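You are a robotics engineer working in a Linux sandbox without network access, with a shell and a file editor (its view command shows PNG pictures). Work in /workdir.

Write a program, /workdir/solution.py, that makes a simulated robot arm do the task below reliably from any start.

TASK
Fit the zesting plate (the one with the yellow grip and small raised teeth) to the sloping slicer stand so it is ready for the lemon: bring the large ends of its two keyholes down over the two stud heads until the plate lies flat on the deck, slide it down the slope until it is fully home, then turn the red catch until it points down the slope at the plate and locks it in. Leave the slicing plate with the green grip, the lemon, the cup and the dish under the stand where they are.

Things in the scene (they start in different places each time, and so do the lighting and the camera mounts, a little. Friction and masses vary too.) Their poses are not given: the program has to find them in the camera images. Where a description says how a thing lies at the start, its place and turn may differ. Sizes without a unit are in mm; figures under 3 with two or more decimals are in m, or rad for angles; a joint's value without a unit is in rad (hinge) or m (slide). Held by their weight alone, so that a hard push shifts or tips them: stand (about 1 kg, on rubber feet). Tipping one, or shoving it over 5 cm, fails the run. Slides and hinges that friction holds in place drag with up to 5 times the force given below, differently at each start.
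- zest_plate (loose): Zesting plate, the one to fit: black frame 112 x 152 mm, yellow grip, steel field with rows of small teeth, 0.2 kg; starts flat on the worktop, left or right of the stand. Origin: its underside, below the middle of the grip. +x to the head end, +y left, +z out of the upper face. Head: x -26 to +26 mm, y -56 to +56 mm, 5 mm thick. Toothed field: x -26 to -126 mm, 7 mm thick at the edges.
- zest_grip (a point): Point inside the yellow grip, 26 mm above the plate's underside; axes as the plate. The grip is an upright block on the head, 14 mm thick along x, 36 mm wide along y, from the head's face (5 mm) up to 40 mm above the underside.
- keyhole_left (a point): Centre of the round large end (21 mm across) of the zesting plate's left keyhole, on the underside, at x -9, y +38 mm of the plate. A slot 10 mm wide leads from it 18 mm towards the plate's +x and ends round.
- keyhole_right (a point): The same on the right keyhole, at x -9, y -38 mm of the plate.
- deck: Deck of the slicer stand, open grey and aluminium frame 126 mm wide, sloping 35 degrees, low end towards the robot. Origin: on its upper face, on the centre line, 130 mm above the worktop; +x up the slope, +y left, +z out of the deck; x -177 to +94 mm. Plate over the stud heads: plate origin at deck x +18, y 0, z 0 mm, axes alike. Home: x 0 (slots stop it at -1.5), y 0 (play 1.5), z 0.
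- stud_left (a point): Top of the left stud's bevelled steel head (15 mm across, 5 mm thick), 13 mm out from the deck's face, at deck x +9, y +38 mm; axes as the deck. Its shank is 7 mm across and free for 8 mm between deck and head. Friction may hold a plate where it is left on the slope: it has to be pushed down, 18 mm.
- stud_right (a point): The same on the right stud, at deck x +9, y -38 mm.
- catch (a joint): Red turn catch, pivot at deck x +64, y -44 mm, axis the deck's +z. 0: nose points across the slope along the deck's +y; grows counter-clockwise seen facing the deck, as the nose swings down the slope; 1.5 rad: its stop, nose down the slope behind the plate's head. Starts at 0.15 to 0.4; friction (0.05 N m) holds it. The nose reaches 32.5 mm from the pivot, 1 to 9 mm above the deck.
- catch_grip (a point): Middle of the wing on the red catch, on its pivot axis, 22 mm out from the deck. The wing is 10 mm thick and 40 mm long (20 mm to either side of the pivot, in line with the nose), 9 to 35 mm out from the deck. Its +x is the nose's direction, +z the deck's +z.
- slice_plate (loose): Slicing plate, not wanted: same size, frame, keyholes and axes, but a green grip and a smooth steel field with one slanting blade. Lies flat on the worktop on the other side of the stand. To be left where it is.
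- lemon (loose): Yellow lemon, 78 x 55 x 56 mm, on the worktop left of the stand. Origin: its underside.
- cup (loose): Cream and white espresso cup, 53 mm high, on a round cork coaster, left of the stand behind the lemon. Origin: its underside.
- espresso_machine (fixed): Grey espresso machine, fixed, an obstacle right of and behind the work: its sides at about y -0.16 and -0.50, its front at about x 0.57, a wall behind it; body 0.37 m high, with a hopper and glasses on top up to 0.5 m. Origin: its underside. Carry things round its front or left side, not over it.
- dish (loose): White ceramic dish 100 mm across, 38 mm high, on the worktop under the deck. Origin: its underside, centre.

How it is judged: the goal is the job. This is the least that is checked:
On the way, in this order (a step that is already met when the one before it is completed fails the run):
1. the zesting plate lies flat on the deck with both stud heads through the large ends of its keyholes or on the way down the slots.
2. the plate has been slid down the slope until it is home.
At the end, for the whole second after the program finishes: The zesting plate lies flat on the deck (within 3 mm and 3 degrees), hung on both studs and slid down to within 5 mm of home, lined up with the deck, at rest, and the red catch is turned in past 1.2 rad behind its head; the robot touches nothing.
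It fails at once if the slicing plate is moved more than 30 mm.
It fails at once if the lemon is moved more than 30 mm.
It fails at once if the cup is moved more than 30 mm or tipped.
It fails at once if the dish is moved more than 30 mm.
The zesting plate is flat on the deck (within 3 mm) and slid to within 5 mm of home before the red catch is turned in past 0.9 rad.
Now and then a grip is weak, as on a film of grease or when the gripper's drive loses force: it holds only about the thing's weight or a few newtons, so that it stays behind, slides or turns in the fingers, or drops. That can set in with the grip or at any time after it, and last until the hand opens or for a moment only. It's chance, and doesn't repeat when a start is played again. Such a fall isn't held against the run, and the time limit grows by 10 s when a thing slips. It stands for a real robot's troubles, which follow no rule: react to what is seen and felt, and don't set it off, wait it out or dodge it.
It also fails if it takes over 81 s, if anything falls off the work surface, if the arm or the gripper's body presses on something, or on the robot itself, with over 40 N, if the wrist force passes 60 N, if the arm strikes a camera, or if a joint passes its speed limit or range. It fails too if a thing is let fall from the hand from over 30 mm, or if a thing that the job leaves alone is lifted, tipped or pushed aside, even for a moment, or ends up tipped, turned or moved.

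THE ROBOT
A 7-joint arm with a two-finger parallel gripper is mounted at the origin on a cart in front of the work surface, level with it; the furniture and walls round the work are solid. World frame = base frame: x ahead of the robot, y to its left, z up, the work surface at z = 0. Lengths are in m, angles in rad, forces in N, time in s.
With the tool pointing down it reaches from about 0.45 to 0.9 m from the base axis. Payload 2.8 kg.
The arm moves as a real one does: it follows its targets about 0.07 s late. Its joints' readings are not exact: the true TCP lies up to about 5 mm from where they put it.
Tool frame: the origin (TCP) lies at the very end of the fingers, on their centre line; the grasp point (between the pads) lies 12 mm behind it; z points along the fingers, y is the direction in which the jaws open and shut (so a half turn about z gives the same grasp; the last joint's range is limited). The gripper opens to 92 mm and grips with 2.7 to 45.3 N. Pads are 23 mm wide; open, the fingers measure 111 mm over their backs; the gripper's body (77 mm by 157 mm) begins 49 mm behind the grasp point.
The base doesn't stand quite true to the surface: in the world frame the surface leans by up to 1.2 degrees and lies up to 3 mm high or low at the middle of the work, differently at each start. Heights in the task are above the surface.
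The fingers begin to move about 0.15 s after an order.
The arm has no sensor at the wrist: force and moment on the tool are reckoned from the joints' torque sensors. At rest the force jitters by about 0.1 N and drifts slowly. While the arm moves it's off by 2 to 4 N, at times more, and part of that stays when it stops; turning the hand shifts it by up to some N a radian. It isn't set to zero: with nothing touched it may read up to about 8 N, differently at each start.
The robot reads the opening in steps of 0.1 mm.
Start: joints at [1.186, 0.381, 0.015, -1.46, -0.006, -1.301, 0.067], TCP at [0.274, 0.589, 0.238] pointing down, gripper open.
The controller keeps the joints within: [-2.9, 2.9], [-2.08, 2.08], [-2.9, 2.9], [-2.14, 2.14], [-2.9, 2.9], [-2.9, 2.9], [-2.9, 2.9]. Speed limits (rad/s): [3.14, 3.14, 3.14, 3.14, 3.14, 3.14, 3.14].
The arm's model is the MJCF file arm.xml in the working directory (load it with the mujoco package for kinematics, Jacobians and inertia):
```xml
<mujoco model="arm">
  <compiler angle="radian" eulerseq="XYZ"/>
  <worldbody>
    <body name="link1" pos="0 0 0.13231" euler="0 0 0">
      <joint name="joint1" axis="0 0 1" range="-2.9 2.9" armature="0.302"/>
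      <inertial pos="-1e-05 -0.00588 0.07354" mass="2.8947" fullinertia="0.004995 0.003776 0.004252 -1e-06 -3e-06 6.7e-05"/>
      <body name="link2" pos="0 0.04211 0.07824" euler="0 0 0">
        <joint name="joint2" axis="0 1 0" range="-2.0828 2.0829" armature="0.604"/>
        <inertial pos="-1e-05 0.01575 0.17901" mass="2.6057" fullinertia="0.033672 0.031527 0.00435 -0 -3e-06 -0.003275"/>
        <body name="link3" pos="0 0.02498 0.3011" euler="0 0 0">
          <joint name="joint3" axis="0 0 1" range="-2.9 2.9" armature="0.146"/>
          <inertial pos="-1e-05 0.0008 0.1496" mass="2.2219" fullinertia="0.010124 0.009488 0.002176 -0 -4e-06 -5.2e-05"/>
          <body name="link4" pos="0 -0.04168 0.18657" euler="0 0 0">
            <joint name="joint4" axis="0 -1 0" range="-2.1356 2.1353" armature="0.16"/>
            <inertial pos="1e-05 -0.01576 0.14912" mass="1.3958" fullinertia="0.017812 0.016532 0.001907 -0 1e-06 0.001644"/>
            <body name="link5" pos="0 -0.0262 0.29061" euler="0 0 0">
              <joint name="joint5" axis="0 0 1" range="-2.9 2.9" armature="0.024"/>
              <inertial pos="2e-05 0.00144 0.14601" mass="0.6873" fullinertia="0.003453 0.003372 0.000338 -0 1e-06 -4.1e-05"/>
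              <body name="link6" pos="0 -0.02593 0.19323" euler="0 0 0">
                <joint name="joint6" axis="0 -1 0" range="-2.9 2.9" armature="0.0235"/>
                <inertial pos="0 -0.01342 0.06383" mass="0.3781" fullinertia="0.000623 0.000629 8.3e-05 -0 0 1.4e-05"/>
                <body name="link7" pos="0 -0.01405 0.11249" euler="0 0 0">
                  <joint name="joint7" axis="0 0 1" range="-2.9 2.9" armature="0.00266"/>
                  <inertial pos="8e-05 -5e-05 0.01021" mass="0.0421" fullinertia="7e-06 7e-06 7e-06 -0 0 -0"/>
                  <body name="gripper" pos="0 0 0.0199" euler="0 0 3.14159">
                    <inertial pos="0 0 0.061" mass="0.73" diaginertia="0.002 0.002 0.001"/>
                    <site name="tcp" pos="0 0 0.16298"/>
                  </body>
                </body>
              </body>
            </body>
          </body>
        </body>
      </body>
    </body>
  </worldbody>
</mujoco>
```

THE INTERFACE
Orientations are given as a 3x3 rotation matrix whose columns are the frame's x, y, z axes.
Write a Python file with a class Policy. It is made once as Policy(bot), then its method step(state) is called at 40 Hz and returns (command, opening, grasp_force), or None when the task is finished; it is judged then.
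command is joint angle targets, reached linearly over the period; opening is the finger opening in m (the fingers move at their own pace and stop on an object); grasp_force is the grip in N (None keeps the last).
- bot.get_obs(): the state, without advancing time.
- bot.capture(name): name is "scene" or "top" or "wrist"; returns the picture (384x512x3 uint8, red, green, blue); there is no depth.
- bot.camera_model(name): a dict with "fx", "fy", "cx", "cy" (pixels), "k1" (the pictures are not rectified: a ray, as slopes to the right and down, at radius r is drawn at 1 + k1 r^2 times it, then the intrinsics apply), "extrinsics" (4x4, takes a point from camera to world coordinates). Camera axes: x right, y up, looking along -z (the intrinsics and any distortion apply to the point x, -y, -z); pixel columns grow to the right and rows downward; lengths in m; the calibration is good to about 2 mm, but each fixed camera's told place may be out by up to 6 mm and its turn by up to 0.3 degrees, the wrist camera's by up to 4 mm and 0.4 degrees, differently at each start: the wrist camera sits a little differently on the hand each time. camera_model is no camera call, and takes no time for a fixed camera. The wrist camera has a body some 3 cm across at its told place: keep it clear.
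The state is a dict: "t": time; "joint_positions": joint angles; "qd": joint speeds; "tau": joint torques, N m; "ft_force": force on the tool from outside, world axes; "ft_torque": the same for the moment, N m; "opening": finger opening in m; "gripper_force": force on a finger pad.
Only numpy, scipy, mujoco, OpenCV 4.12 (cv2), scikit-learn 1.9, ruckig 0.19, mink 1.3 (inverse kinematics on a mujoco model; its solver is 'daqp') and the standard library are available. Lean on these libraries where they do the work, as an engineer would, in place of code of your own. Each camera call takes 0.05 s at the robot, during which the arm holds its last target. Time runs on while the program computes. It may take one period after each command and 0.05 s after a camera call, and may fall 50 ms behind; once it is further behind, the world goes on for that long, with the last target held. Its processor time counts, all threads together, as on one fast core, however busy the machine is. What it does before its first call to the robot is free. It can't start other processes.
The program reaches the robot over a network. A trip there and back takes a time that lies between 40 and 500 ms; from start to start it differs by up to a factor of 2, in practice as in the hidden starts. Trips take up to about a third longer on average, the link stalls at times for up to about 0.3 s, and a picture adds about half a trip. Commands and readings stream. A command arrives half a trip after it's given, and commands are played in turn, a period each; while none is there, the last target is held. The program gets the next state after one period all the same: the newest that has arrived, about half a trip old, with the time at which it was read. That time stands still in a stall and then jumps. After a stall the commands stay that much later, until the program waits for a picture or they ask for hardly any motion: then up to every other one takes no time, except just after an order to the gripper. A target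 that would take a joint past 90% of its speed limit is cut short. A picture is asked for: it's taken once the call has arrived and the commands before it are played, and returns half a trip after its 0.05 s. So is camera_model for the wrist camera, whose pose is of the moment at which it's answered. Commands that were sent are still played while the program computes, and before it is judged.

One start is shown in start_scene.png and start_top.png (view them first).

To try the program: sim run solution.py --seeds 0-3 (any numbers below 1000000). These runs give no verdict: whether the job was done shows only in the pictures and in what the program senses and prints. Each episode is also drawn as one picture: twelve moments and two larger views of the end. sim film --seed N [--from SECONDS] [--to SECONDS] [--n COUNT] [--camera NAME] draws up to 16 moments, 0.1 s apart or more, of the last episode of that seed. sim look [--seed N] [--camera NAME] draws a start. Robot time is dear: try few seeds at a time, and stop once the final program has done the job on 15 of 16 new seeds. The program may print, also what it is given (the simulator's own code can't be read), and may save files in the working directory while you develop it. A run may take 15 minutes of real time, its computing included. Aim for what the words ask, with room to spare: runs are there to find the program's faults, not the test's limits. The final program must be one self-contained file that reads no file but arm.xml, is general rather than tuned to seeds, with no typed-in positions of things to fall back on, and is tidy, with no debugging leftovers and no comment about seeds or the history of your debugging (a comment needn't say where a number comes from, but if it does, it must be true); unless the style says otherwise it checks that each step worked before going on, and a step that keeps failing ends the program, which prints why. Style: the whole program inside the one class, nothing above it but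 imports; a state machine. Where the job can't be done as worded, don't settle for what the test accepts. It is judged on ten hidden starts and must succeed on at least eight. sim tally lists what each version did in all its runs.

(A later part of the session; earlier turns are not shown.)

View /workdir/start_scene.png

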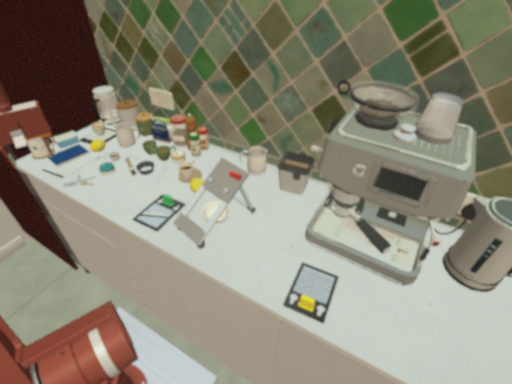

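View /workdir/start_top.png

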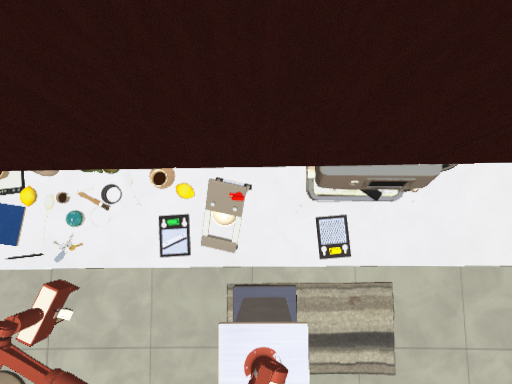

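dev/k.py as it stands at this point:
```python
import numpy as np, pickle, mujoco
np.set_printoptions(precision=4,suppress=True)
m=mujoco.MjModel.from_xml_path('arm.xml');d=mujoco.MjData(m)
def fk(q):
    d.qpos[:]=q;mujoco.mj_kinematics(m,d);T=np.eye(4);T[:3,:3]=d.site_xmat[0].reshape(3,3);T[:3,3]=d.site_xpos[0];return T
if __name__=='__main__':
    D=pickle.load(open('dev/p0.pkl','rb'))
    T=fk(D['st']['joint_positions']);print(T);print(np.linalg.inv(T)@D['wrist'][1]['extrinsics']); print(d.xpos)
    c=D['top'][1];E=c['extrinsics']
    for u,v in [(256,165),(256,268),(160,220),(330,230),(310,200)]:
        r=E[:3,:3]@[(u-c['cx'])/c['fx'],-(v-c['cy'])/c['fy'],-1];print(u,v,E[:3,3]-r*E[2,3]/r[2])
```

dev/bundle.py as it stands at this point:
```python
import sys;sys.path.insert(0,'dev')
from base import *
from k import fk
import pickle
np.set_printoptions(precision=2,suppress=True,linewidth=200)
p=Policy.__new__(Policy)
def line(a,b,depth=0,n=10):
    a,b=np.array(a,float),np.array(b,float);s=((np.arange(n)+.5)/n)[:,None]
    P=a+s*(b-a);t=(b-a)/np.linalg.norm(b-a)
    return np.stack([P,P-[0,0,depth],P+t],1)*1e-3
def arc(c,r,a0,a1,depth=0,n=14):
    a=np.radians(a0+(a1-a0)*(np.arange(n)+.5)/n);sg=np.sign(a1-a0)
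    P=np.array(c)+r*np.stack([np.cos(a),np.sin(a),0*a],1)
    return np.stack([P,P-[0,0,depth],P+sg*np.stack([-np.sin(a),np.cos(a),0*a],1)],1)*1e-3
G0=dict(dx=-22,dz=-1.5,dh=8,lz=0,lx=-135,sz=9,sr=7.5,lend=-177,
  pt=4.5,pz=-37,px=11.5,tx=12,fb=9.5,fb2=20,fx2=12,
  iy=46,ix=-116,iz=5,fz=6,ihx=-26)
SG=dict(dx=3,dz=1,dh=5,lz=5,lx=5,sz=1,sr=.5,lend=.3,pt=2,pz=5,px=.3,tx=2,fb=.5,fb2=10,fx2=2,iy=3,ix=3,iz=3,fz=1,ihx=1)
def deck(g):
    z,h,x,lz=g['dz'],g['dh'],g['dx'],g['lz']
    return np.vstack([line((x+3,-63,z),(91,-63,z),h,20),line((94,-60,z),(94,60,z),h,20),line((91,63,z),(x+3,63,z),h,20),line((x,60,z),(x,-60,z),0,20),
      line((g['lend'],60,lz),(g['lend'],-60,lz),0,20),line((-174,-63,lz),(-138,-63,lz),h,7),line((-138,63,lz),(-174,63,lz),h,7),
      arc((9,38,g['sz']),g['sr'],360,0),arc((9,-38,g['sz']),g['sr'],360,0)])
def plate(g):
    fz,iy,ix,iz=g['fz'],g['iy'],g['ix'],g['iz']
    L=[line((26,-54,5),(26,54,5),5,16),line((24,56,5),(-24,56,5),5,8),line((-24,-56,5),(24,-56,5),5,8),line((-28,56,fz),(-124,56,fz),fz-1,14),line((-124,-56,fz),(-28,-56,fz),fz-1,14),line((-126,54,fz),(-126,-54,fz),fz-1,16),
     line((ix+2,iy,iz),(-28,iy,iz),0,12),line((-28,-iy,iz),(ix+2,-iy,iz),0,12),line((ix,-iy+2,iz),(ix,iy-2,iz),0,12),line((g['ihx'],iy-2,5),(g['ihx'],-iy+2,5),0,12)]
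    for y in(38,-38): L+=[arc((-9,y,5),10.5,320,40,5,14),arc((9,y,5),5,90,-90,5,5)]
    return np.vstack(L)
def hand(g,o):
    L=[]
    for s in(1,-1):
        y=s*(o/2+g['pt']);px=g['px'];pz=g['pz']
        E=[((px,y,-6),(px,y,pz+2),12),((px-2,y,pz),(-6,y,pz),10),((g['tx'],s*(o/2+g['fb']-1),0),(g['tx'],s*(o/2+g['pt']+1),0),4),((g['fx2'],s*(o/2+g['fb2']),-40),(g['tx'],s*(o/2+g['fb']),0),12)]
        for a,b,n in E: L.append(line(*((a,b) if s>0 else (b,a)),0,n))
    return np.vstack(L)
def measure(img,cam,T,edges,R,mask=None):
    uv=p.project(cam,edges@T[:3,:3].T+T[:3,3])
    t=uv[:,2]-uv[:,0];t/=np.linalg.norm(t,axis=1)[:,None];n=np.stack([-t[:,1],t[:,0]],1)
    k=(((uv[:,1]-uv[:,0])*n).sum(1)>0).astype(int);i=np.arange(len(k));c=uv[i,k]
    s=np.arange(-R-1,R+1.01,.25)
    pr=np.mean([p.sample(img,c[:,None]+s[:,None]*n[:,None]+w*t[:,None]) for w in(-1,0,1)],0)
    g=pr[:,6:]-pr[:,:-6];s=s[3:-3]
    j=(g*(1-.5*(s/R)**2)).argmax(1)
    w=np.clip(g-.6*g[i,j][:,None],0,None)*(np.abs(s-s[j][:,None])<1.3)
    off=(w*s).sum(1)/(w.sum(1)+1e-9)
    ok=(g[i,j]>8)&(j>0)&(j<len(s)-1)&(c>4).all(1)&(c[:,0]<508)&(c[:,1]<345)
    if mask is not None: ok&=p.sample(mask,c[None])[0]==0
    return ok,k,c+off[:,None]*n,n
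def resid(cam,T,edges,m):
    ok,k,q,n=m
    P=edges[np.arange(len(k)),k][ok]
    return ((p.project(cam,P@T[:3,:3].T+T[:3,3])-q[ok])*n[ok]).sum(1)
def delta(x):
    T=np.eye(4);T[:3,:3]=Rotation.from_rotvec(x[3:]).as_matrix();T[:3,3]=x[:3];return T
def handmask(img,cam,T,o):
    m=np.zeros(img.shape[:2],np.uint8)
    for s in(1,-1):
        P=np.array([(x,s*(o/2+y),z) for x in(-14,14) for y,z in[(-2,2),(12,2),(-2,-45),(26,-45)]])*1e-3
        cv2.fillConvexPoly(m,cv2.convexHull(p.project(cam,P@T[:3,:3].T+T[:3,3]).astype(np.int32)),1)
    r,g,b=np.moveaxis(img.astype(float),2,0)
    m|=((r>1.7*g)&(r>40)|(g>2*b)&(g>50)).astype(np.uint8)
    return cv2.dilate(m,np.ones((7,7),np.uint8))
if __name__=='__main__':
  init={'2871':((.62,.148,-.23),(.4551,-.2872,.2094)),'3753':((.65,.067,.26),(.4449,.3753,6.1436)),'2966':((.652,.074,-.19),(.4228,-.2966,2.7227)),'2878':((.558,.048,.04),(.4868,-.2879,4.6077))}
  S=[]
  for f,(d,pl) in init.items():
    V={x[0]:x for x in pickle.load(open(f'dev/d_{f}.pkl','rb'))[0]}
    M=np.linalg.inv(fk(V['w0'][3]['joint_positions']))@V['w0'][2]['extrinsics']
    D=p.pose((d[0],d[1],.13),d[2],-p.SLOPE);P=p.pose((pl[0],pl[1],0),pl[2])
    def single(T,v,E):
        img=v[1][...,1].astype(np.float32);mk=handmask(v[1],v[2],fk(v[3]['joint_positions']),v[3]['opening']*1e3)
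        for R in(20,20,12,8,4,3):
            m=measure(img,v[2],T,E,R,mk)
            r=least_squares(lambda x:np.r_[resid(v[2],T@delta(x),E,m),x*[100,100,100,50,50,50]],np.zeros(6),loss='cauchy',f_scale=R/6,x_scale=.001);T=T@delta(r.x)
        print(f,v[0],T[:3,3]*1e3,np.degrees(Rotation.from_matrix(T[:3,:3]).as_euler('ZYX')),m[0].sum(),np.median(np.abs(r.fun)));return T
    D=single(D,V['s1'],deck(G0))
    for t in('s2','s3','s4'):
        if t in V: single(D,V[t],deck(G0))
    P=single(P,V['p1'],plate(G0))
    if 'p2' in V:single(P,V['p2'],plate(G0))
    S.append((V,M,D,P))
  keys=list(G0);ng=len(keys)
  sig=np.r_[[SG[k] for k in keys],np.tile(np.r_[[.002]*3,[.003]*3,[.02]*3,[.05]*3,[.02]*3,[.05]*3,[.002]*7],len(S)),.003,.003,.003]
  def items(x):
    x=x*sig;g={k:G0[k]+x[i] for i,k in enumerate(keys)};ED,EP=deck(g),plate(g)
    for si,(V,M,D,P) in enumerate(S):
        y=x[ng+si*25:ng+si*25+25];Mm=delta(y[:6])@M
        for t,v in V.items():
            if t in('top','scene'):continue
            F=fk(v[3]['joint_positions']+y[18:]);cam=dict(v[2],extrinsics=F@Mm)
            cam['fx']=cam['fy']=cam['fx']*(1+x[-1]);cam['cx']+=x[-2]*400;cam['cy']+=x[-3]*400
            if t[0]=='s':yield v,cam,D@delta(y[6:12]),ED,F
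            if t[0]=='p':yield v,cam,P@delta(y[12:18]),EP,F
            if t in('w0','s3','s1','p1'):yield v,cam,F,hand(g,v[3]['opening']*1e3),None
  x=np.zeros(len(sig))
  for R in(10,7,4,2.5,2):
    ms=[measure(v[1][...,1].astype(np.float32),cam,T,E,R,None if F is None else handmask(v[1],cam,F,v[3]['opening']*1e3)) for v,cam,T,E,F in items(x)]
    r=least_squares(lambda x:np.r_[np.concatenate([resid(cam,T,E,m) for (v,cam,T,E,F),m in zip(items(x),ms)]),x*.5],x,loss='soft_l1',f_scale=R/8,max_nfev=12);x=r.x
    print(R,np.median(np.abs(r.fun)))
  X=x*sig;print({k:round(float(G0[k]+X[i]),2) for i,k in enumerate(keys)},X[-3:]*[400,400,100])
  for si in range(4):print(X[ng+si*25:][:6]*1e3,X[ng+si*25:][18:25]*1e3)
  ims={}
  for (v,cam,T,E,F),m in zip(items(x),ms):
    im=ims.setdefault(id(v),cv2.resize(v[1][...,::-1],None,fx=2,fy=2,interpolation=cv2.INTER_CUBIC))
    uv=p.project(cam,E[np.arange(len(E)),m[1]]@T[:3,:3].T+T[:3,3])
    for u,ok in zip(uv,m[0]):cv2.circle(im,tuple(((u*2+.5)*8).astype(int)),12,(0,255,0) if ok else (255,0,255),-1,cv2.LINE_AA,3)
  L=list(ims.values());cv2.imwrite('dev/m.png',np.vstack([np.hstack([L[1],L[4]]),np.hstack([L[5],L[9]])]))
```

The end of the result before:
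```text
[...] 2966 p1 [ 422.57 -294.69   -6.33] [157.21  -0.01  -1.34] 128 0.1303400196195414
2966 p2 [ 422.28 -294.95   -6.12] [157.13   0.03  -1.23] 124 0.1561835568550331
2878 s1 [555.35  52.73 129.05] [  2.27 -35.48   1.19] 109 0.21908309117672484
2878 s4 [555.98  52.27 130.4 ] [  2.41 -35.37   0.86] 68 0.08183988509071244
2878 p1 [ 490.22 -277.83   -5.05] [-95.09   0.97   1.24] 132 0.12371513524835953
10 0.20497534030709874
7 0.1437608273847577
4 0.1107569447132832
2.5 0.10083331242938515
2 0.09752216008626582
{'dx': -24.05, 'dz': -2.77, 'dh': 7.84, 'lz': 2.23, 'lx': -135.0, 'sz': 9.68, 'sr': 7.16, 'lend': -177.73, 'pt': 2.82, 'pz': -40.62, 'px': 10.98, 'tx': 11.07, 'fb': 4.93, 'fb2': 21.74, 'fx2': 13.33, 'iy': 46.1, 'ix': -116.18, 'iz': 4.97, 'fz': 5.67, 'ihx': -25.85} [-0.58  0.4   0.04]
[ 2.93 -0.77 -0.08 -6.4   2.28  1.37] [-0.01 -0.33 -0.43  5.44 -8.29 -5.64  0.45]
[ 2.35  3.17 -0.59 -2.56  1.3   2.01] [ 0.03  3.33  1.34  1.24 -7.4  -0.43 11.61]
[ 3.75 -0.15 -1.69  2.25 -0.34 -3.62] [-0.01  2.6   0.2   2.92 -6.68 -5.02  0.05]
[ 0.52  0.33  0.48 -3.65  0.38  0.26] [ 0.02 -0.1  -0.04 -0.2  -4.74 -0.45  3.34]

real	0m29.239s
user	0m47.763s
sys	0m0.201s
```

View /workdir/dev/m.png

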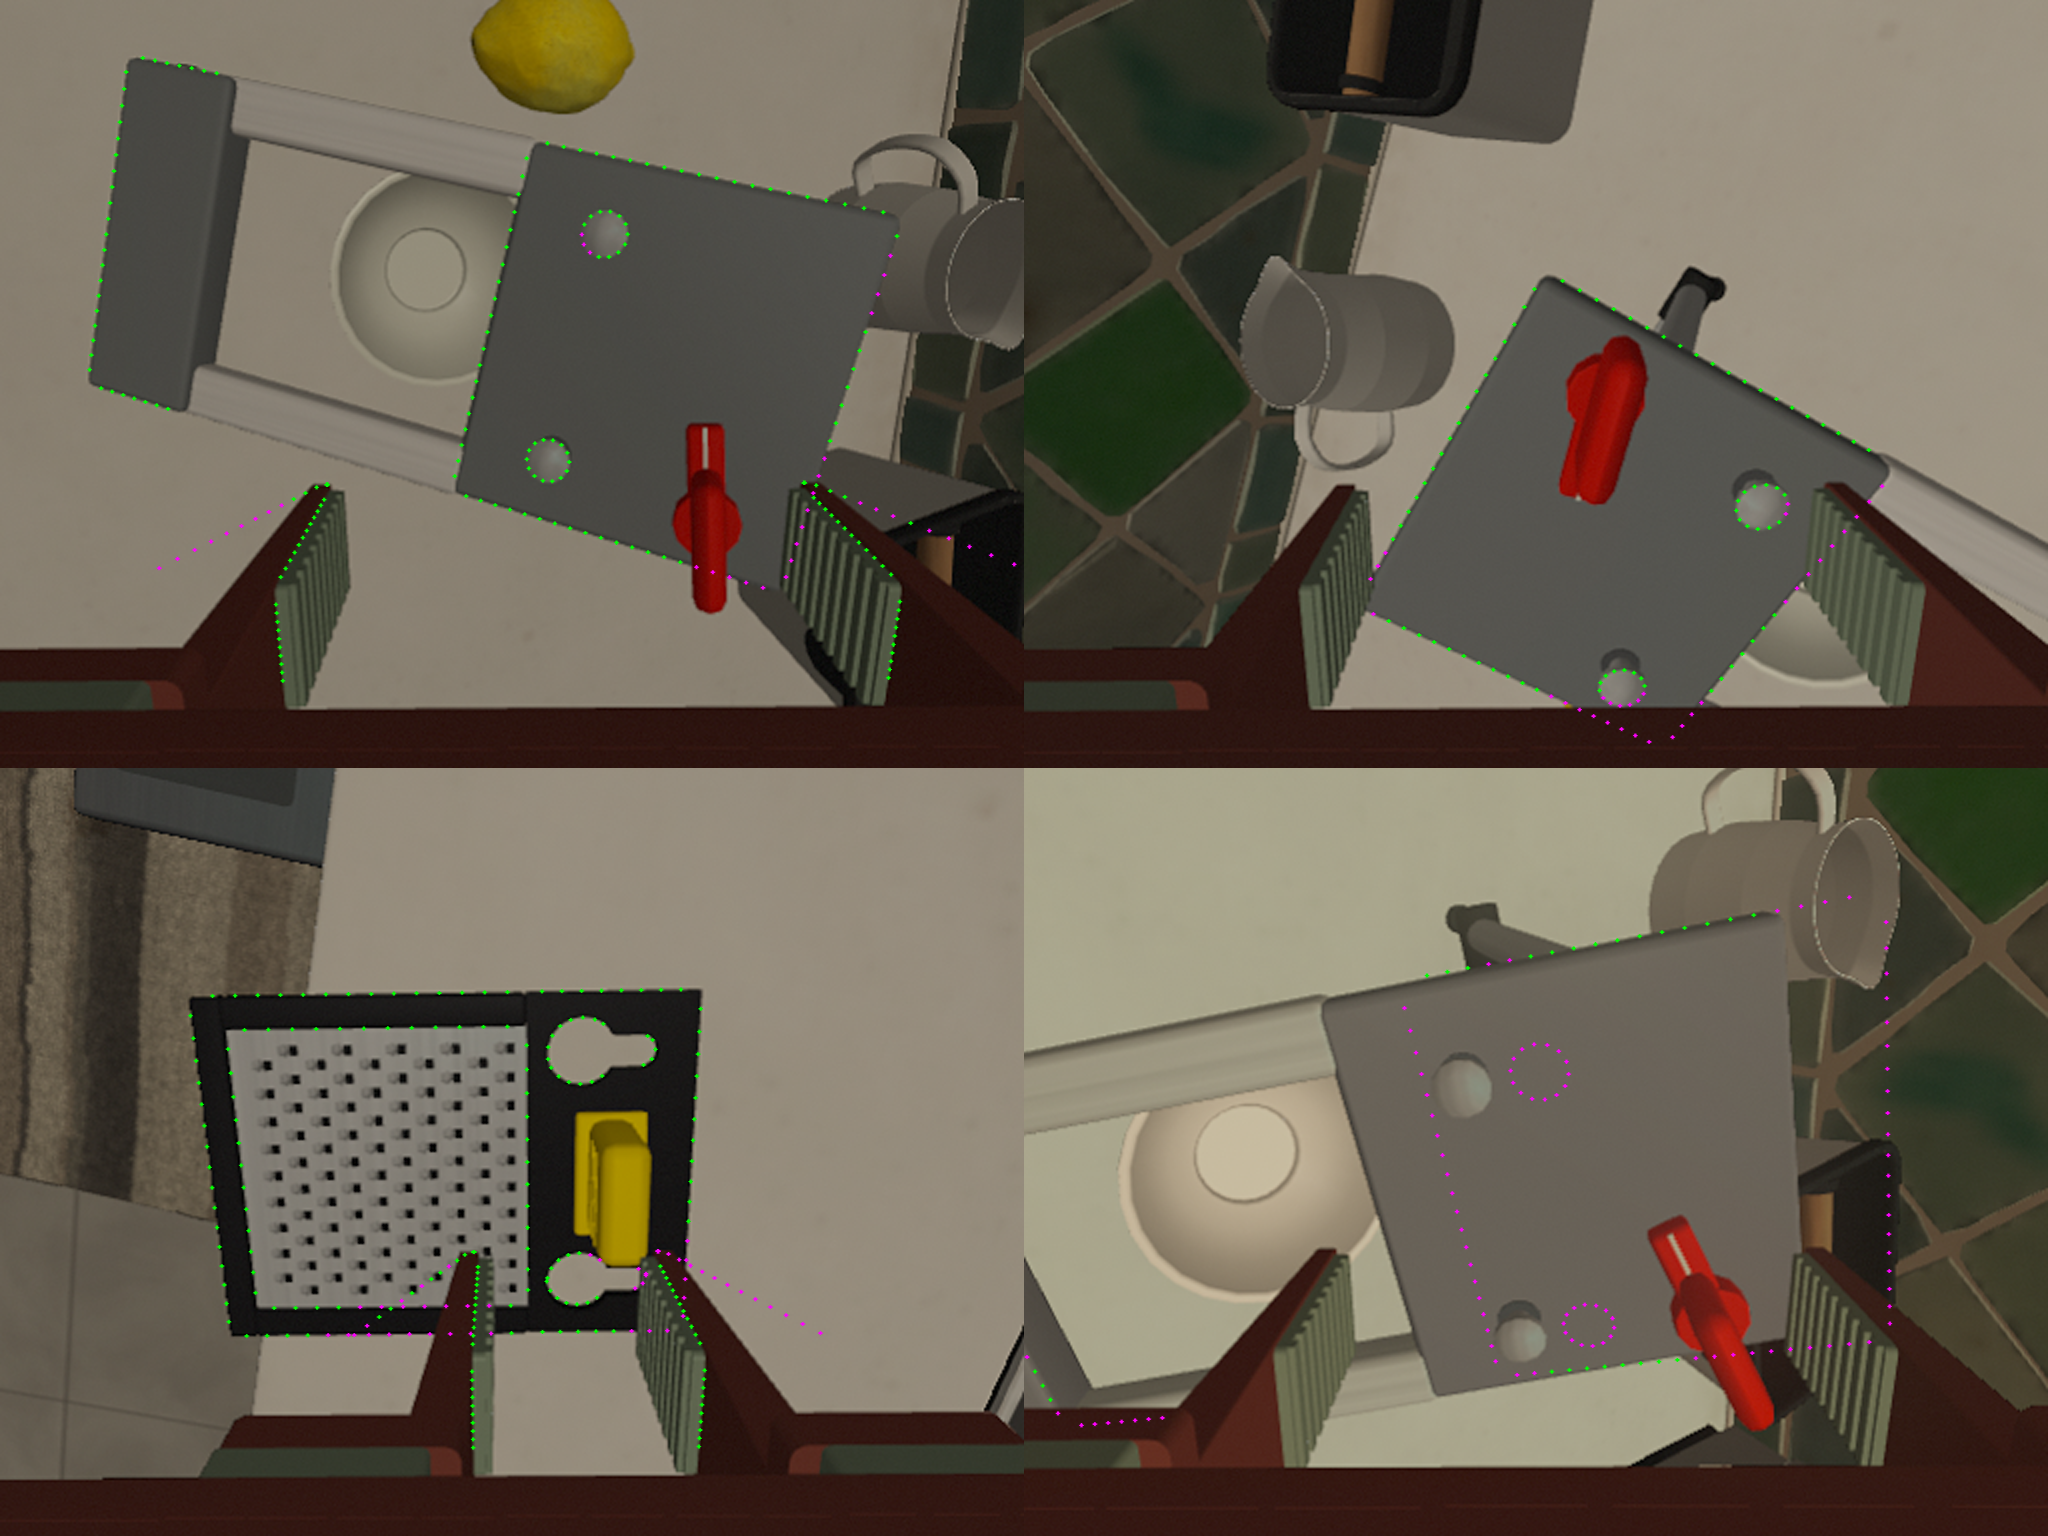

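```bash
cd /workdir; sed -i 's/(.65,.067,.26)/(.634,.069,.25)/; s/fb=9.5,fb2=20,fx2=12/fb=6.5,fb2=9.5,fx2=11/; s/pt=4.5,pz=-37/pt=2.8,pz=-40.5/; s/tx=12,/tx=11,/; s/dx=-22,/dx=-23.5,/; s/fb=.5,fb2=10,fx2=2/fb=2,fb2=3,fx2=1/; s/lend=.3/lend=2/' dev/bundle.py; python dev/bundle.py
```

View /workdir/dev/m.png

```text
2871 s1 [615.14 151.33 135.2 ] [-13.94 -33.38   1.37] 122 0.18812847389755155
2871 s2 [614.95 149.14 134.97] [-13.88 -34.27   2.26] 77 0.2101759641167682
2871 s3 [612.08 153.3  133.13] [-13.97 -34.1    1.36] 88 0.18061335906566695
2871 s4 [613.79 155.   134.85] [-14.15 -35.31   0.4 ] 73 0.08254454646197742
2871 p1 [ 456.3  -286.27    0.22] [12.7  -0.08  0.45] 127 0.1699136537455319
2871 p2 [ 455.91 -286.32    0.59] [12.73 -0.12  0.76] 123 0.17468826980465935
3753 s1 [633.49  70.17 128.57] [ 13.16 -32.83   0.69] 108 0.1712599121713162
3753 s2 [632.97  69.05 128.7 ] [ 13.09 -34.46   1.13] 77 0.2319834729990993
3753 s3 [634.21  74.96 128.64] [ 12.83 -33.96   1.38] 85 0.1858269160382836
3753 s4 [638.16  73.9  131.49] [ 13.06 -35.6    0.68] 59 0.07208889472459226
3753 p1 [445.25 370.57   2.32] [-5.36  1.38  0.05] 124 0.12385655357643446
3753 p2 [445.42 370.11   2.7 ] [-5.39  1.46  0.09] 115 0.11145476211000481
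2966 s1 [657.54  77.62 129.86] [-12.35 -34.03   1.89] 117 0.14179983507880953
2966 s2 [656.37  76.32 131.09] [-12.37 -34.28   3.4 ] 70 0.2375868390976541
2966 s3 [654.27  79.76 127.76] [-12.27 -34.81   1.19] 82 0.23571759934989853
2966 s4 [655.65  83.35 130.4 ] [-12.43 -35.09   0.41] 85 0.13535047624428143
2966 p1 [ 422.57 -294.69   -6.33] [157.21  -0.01  -1.34] 128 0.1303400196195414
2966 p2 [ 422.28 -294.95   -6.12] [157.13   0.03  -1.23] 124 0.1561835568550331
2878 s1 [556.63  52.75 128.09] [  2.25 -34.83   1.13] 109 0.12239698442654498
2878 s4 [556.88  52.5  128.68] [  2.18 -37.78   1.31] 68 0.09189206980094411
2878 p1 [ 490.22 -277.83   -5.05] [-95.09   0.97   1.24] 132 0.12371513524835953
10 0.18856128347563483
7 0.12128909085400785
4 0.0964507269752233
2.5 0.09282484773336584
2 0.09071272585630497
{'dx': -24.08, 'dz': -2.76, 'dh': 8.08, 'lz': 2.48, 'lx': -135.0, 'sz': 9.69, 'sr': 7.15, 'lend': -177.85, 'pt': 2.83, 'pz': -40.06, 'px': 10.95, 'tx': 11.29, 'fb': 6.68, 'fb2': 9.24, 'fx2': 11.51, 'iy': 46.1, 'ix': -116.19, 'iz': 4.99, 'fz': 5.7, 'ihx': -25.85} [-0.65  0.32 -0.11]
[ 2.89 -0.8   0.67 -6.41  2.66  1.78] [-0.01 -1.46 -0.32  4.86 -8.5  -5.24  0.43]
[ 2.34  3.17  0.14 -3.77  4.05  1.81] [ 0.04 -0.81  0.64  0.5  -7.54 -4.27 11.06]
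[ 3.7  -0.19 -0.94  2.28 -0.07 -3.22] [-0.01  1.27  0.32  2.71 -6.76 -4.52  0.31]
[ 0.5   0.3   1.22 -3.6   0.87  0.18] [ 0.02 -0.11 -0.04 -0.23 -6.1  -0.4   3.7 ]
```

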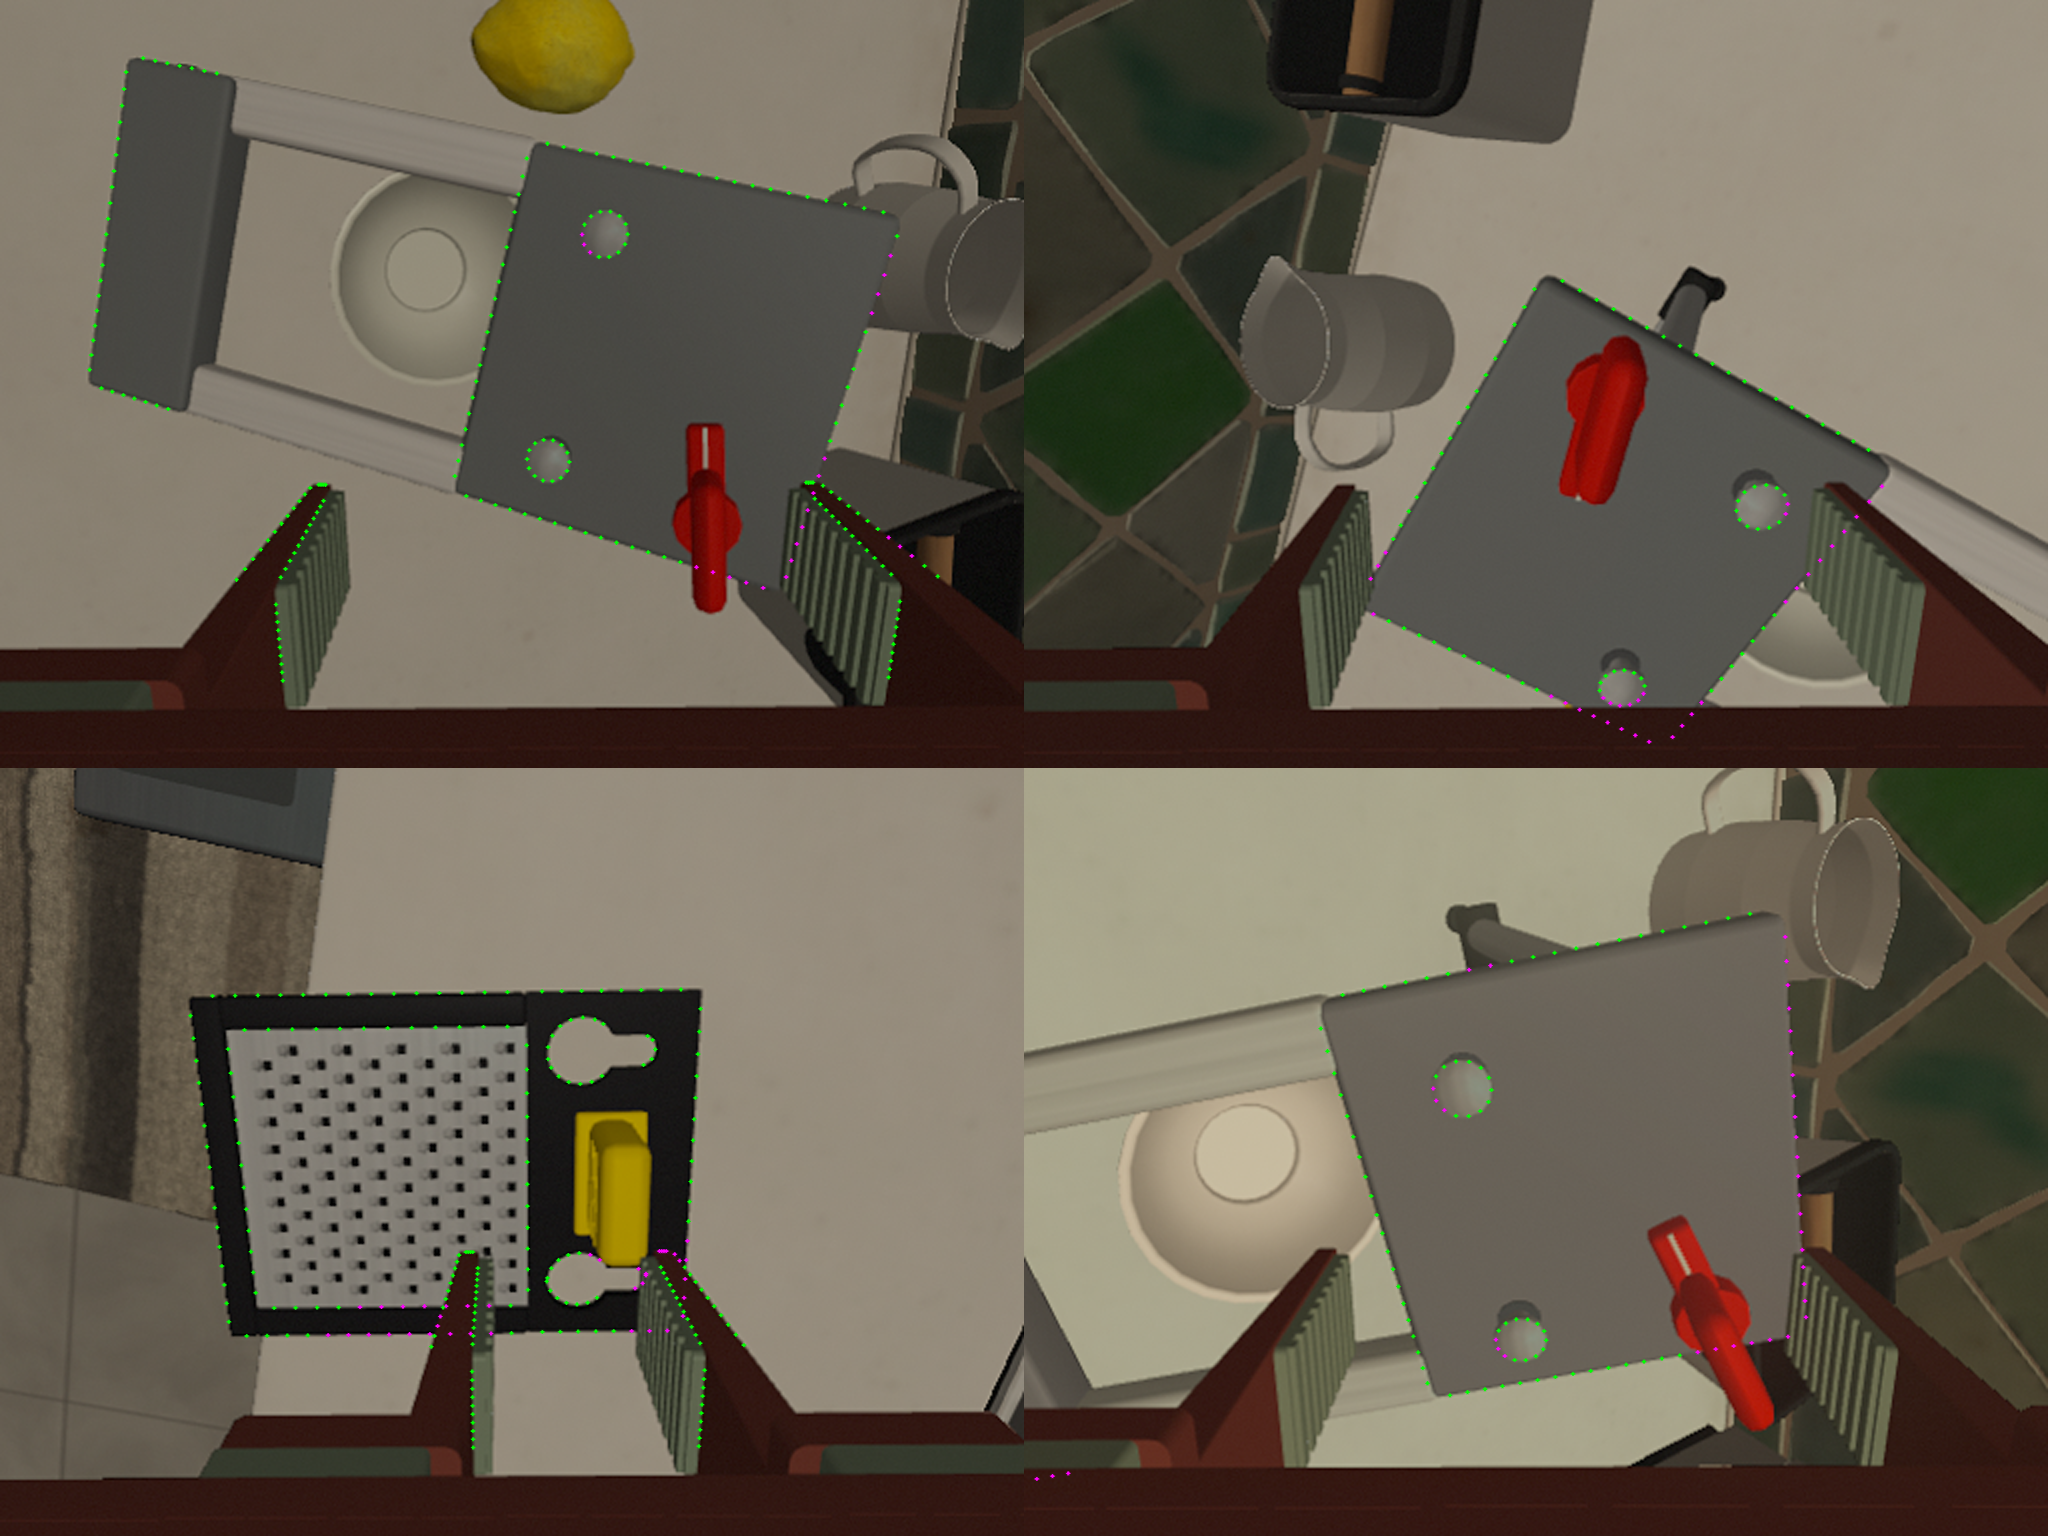

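```bash
cd /workdir; cat >> dev/bundle.py <<'E'
  for si,(V,M,D,P) in enumerate(S):
    y=X[ng+si*25:][:25];Rr=np.linalg.inv(P@delta(y[12:18]))@D@delta(y[6:12])
    print(Rr[2,3]*1e3,np.degrees(Rotation.from_matrix(Rr[:3,:3]).as_euler('ZYX')))
E
sed -i 's/\[.002\]\*7/[.004]*7/' dev/bundle.py; python dev/bundle.py | tail -9; python - <<'E'
import pickle,numpy as np,sys
sys.path.insert(0,'dev');from k import *
pics,log=pickle.load(open('dev/d_2871.pkl','rb'))
for s,r in log[95:200:2]:
    print(round(s['t'],3),(fk(s['joint_positions'])[:3,3]-fk(r[0])[:3,3])*1e3,s['ft_force'].round(1),np.abs(s['qd']).max().round(3))
E
```

```text
{'dx': -24.09, 'dz': -2.79, 'dh': 8.01, 'lz': 2.5, 'lx': -135.0, 'sz': 9.7, 'sr': 7.16, 'lend': -177.88, 'pt': 2.83, 'pz': -40.05, 'px': 10.93, 'tx': 11.29, 'fb': 6.68, 'fb2': 9.25, 'fx2': 11.47, 'iy': 46.1, 'ix': -116.19, 'iz': 4.98, 'fz': 5.69, 'ihx': -25.85} [-0.47  0.27 -0.1 ]
[ 2.8  -0.81  0.65 -6.37  2.61  1.77] [-0.05 -1.91 -0.32  5.32 -8.49 -5.26  0.84]
[ 2.26  3.16  0.13 -3.9   4.15  1.77] [ 0.1  -1.56  2.22  0.67 -7.44 -4.42 12.45]
[ 3.61 -0.2  -0.96  2.34 -0.32 -3.2 ] [-0.06  1.49  0.76  3.34 -6.6  -4.75  0.27]
[ 0.44  0.29  1.2  -3.8   1.74  0.13] [ 0.14 -0.43 -0.07 -0.64 -6.99 -0.58  6.69]
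129.95028372160766 [-26.21 -34.75   0.35]
130.03771841622017 [ 18.65 -34.96   0.19]
128.1022886828018 [-168.48  -34.8    -0.23]
129.72201480510654 [ 97.73 -34.92   0.33]
3.375 [-38.6971  89.581   15.1048] [ 2.6  4.7 -4.2] 1.57
3.425 [-36.1525  92.1478  13.5258] [ 1.3  2.7 -5.1] 1.783
3.467 [-35.1298  97.2086  12.4814] [-1.1  4.  -4.3] 1.235
3.508 [-33.9025 103.2783  12.2838] [ 1.2  4.4 -5.1] 1.63
3.575 [-29.5039 100.5412  10.8949] [-1.6  5.8 -5.5] 1.794
3.625 [-25.799   96.0667  10.5413] [ 0.   3.1 -5.3] 1.753
3.675 [-21.9452  86.1358  10.741 ] [-1.4  4.7 -5.4] 1.679
3.725 [-18.0623  71.9373  10.764 ] [-1.3  3.5 -5.8] 1.58
3.783 [-13.16    51.6341  10.1833] [-1.2  4.1 -5.1] 1.289
3.825 [-9.8165 36.6438  9.3382] [-2.   4.2 -6. ] 1.094
3.85 [-7.9456 27.8505  8.565 ] [-1.7  0.  -4.3] 0.95
3.9 [-5.1253 14.5119  6.6907] [-2.   2.6 -6. ] 0.712
3.983 [-1.6651  1.1126  3.5704] [-2.1  3.3 -5.2] 0.312
4.033 [-0.3622 -1.8894  2.2091] [-1.9  3.9 -5.9] 0.186
4.075 [ 0.2332 -2.4789  1.3655] [-2.1  4.  -6.1] 0.096
4.117 [ 0.4509 -2.0745  0.8547] [-1.1  3.1 -6. ] 0.046
4.167 [ 0.4976 -1.3243  0.6243] [-1.7  4.4 -6. ] 0.028
4.217 [ 0.3779 -0.476   0.5257] [-0.5  4.  -5.9] 0.034
4.25 [0.2303 0.1635 0.4547] [ 0.2  2.7 -5.3] 0.037
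4.767 [-0.4014  1.5094  0.1338] [-2.6  2.6 -7. ] 0.002
4.808 [-0.4116  0.4445  0.9047] [-2.8  2.6 -6.9] 0.001
4.858 [-0.5289 -1.4339  2.5417] [-2.7  2.5 -7. ] 0.001
4.917 [-1.0631 -3.2863  5.4286] [-2.6  2.7 -6.9] 0.001
4.975 [-2.493  -4.0415  9.5922] [-2.9  2.6 -7.2] 0.001
5.017 [-4.8357 -3.5966 14.4563] [-3.   2.6 -7.1] 0.021
5.05 [-7.7596 -2.1062 19.3556] [-2.1  2.5 -6.2] 0.057
5.117 [-10.6021   0.3232  22.8833] [-2.8  2.2 -5.6] 0.208
5.158 [-13.1957   2.6454  25.4444] [-3.8  2.1 -4.8] 0.355
5.208 [-14.6145   5.133   26.2487] [-3.1  2.4 -4.5] 0.564
5.267 [-14.2593   7.6606  24.7172] [-1.5  2.8 -4.8] 0.792
5.317 [-12.7438   8.7388  22.72  ] [-1.5  3.6 -8.1] 0.933
5.375 [-9.2113  6.9876 19.267 ] [-1.6  3.8 -5. ] 1.03
5.425 [-5.7187  3.2945 16.1021] [-1.6  1.4 -5.9] 1.034
5.475 [-2.8513  0.2016 12.635 ] [-1.4  3.5 -6.4] 0.982
5.508 [-1.452  -1.395  10.3625] [-1.2  2.6 -7.6] 0.911
5.567 [-0.1435 -2.9572  6.3095] [-1.7  2.6 -6.5] 0.722
5.617 [ 0.0934 -3.3993  3.4892] [-2.9  2.7 -6.3] 0.51
5.675 [-0.1527 -2.5587  1.3011] [-1.   1.7 -6.2] 0.284
5.717 [-0.3927 -1.1646  0.4691] [ 0.5  1.8 -6.9] 0.16
5.775 [-0.4294  0.6096  0.1078] [-2.   4.4 -6.5] 0.059
5.817 [-0.2306  0.6155  0.18  ] [-2.   4.3 -6.6] 0.018
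5.867 [-0.1182  0.6574  0.2272] [-1.2  4.4 -6.3] 0.007
5.917 [-0.0919  0.6751  0.2402] [-1.2  3.7 -6.6] 0.002
5.967 [-0.0824  0.6523  0.249 ] [-1.2  3.5 -6.5] 0.001
6.492 [0.2694 0.0734 0.2896] [-0.9  4.2 -6.1] 0.003
6.542 [ 0.9454 -0.2529  0.2252] [-1.   4.  -6.3] 0.003
6.592 [ 1.614  -0.5882 -0.5227] [-1.1  4.2 -6.1] 0.004
6.625 [ 2.1821 -0.7026 -1.5441] [-1.4  4.1 -6.1] 0.003
6.692 [ 2.7329 -0.7935 -2.5811] [-0.9  4.6 -6.3] 0.016
6.742 [ 3.1474 -0.98   -3.7453] [-1.7  4.6 -6.3] 0.07
6.783 [ 3.4077 -1.3781 -4.8145] [-2.6  3.7 -6.7] 0.161
6.825 [ 3.5468 -1.668  -5.362 ] [-1.7  4.  -7.1] 0.294
6.867 [ 3.6582 -1.7224 -5.6442] [-2.5  5.5 -7. ] 0.391
```

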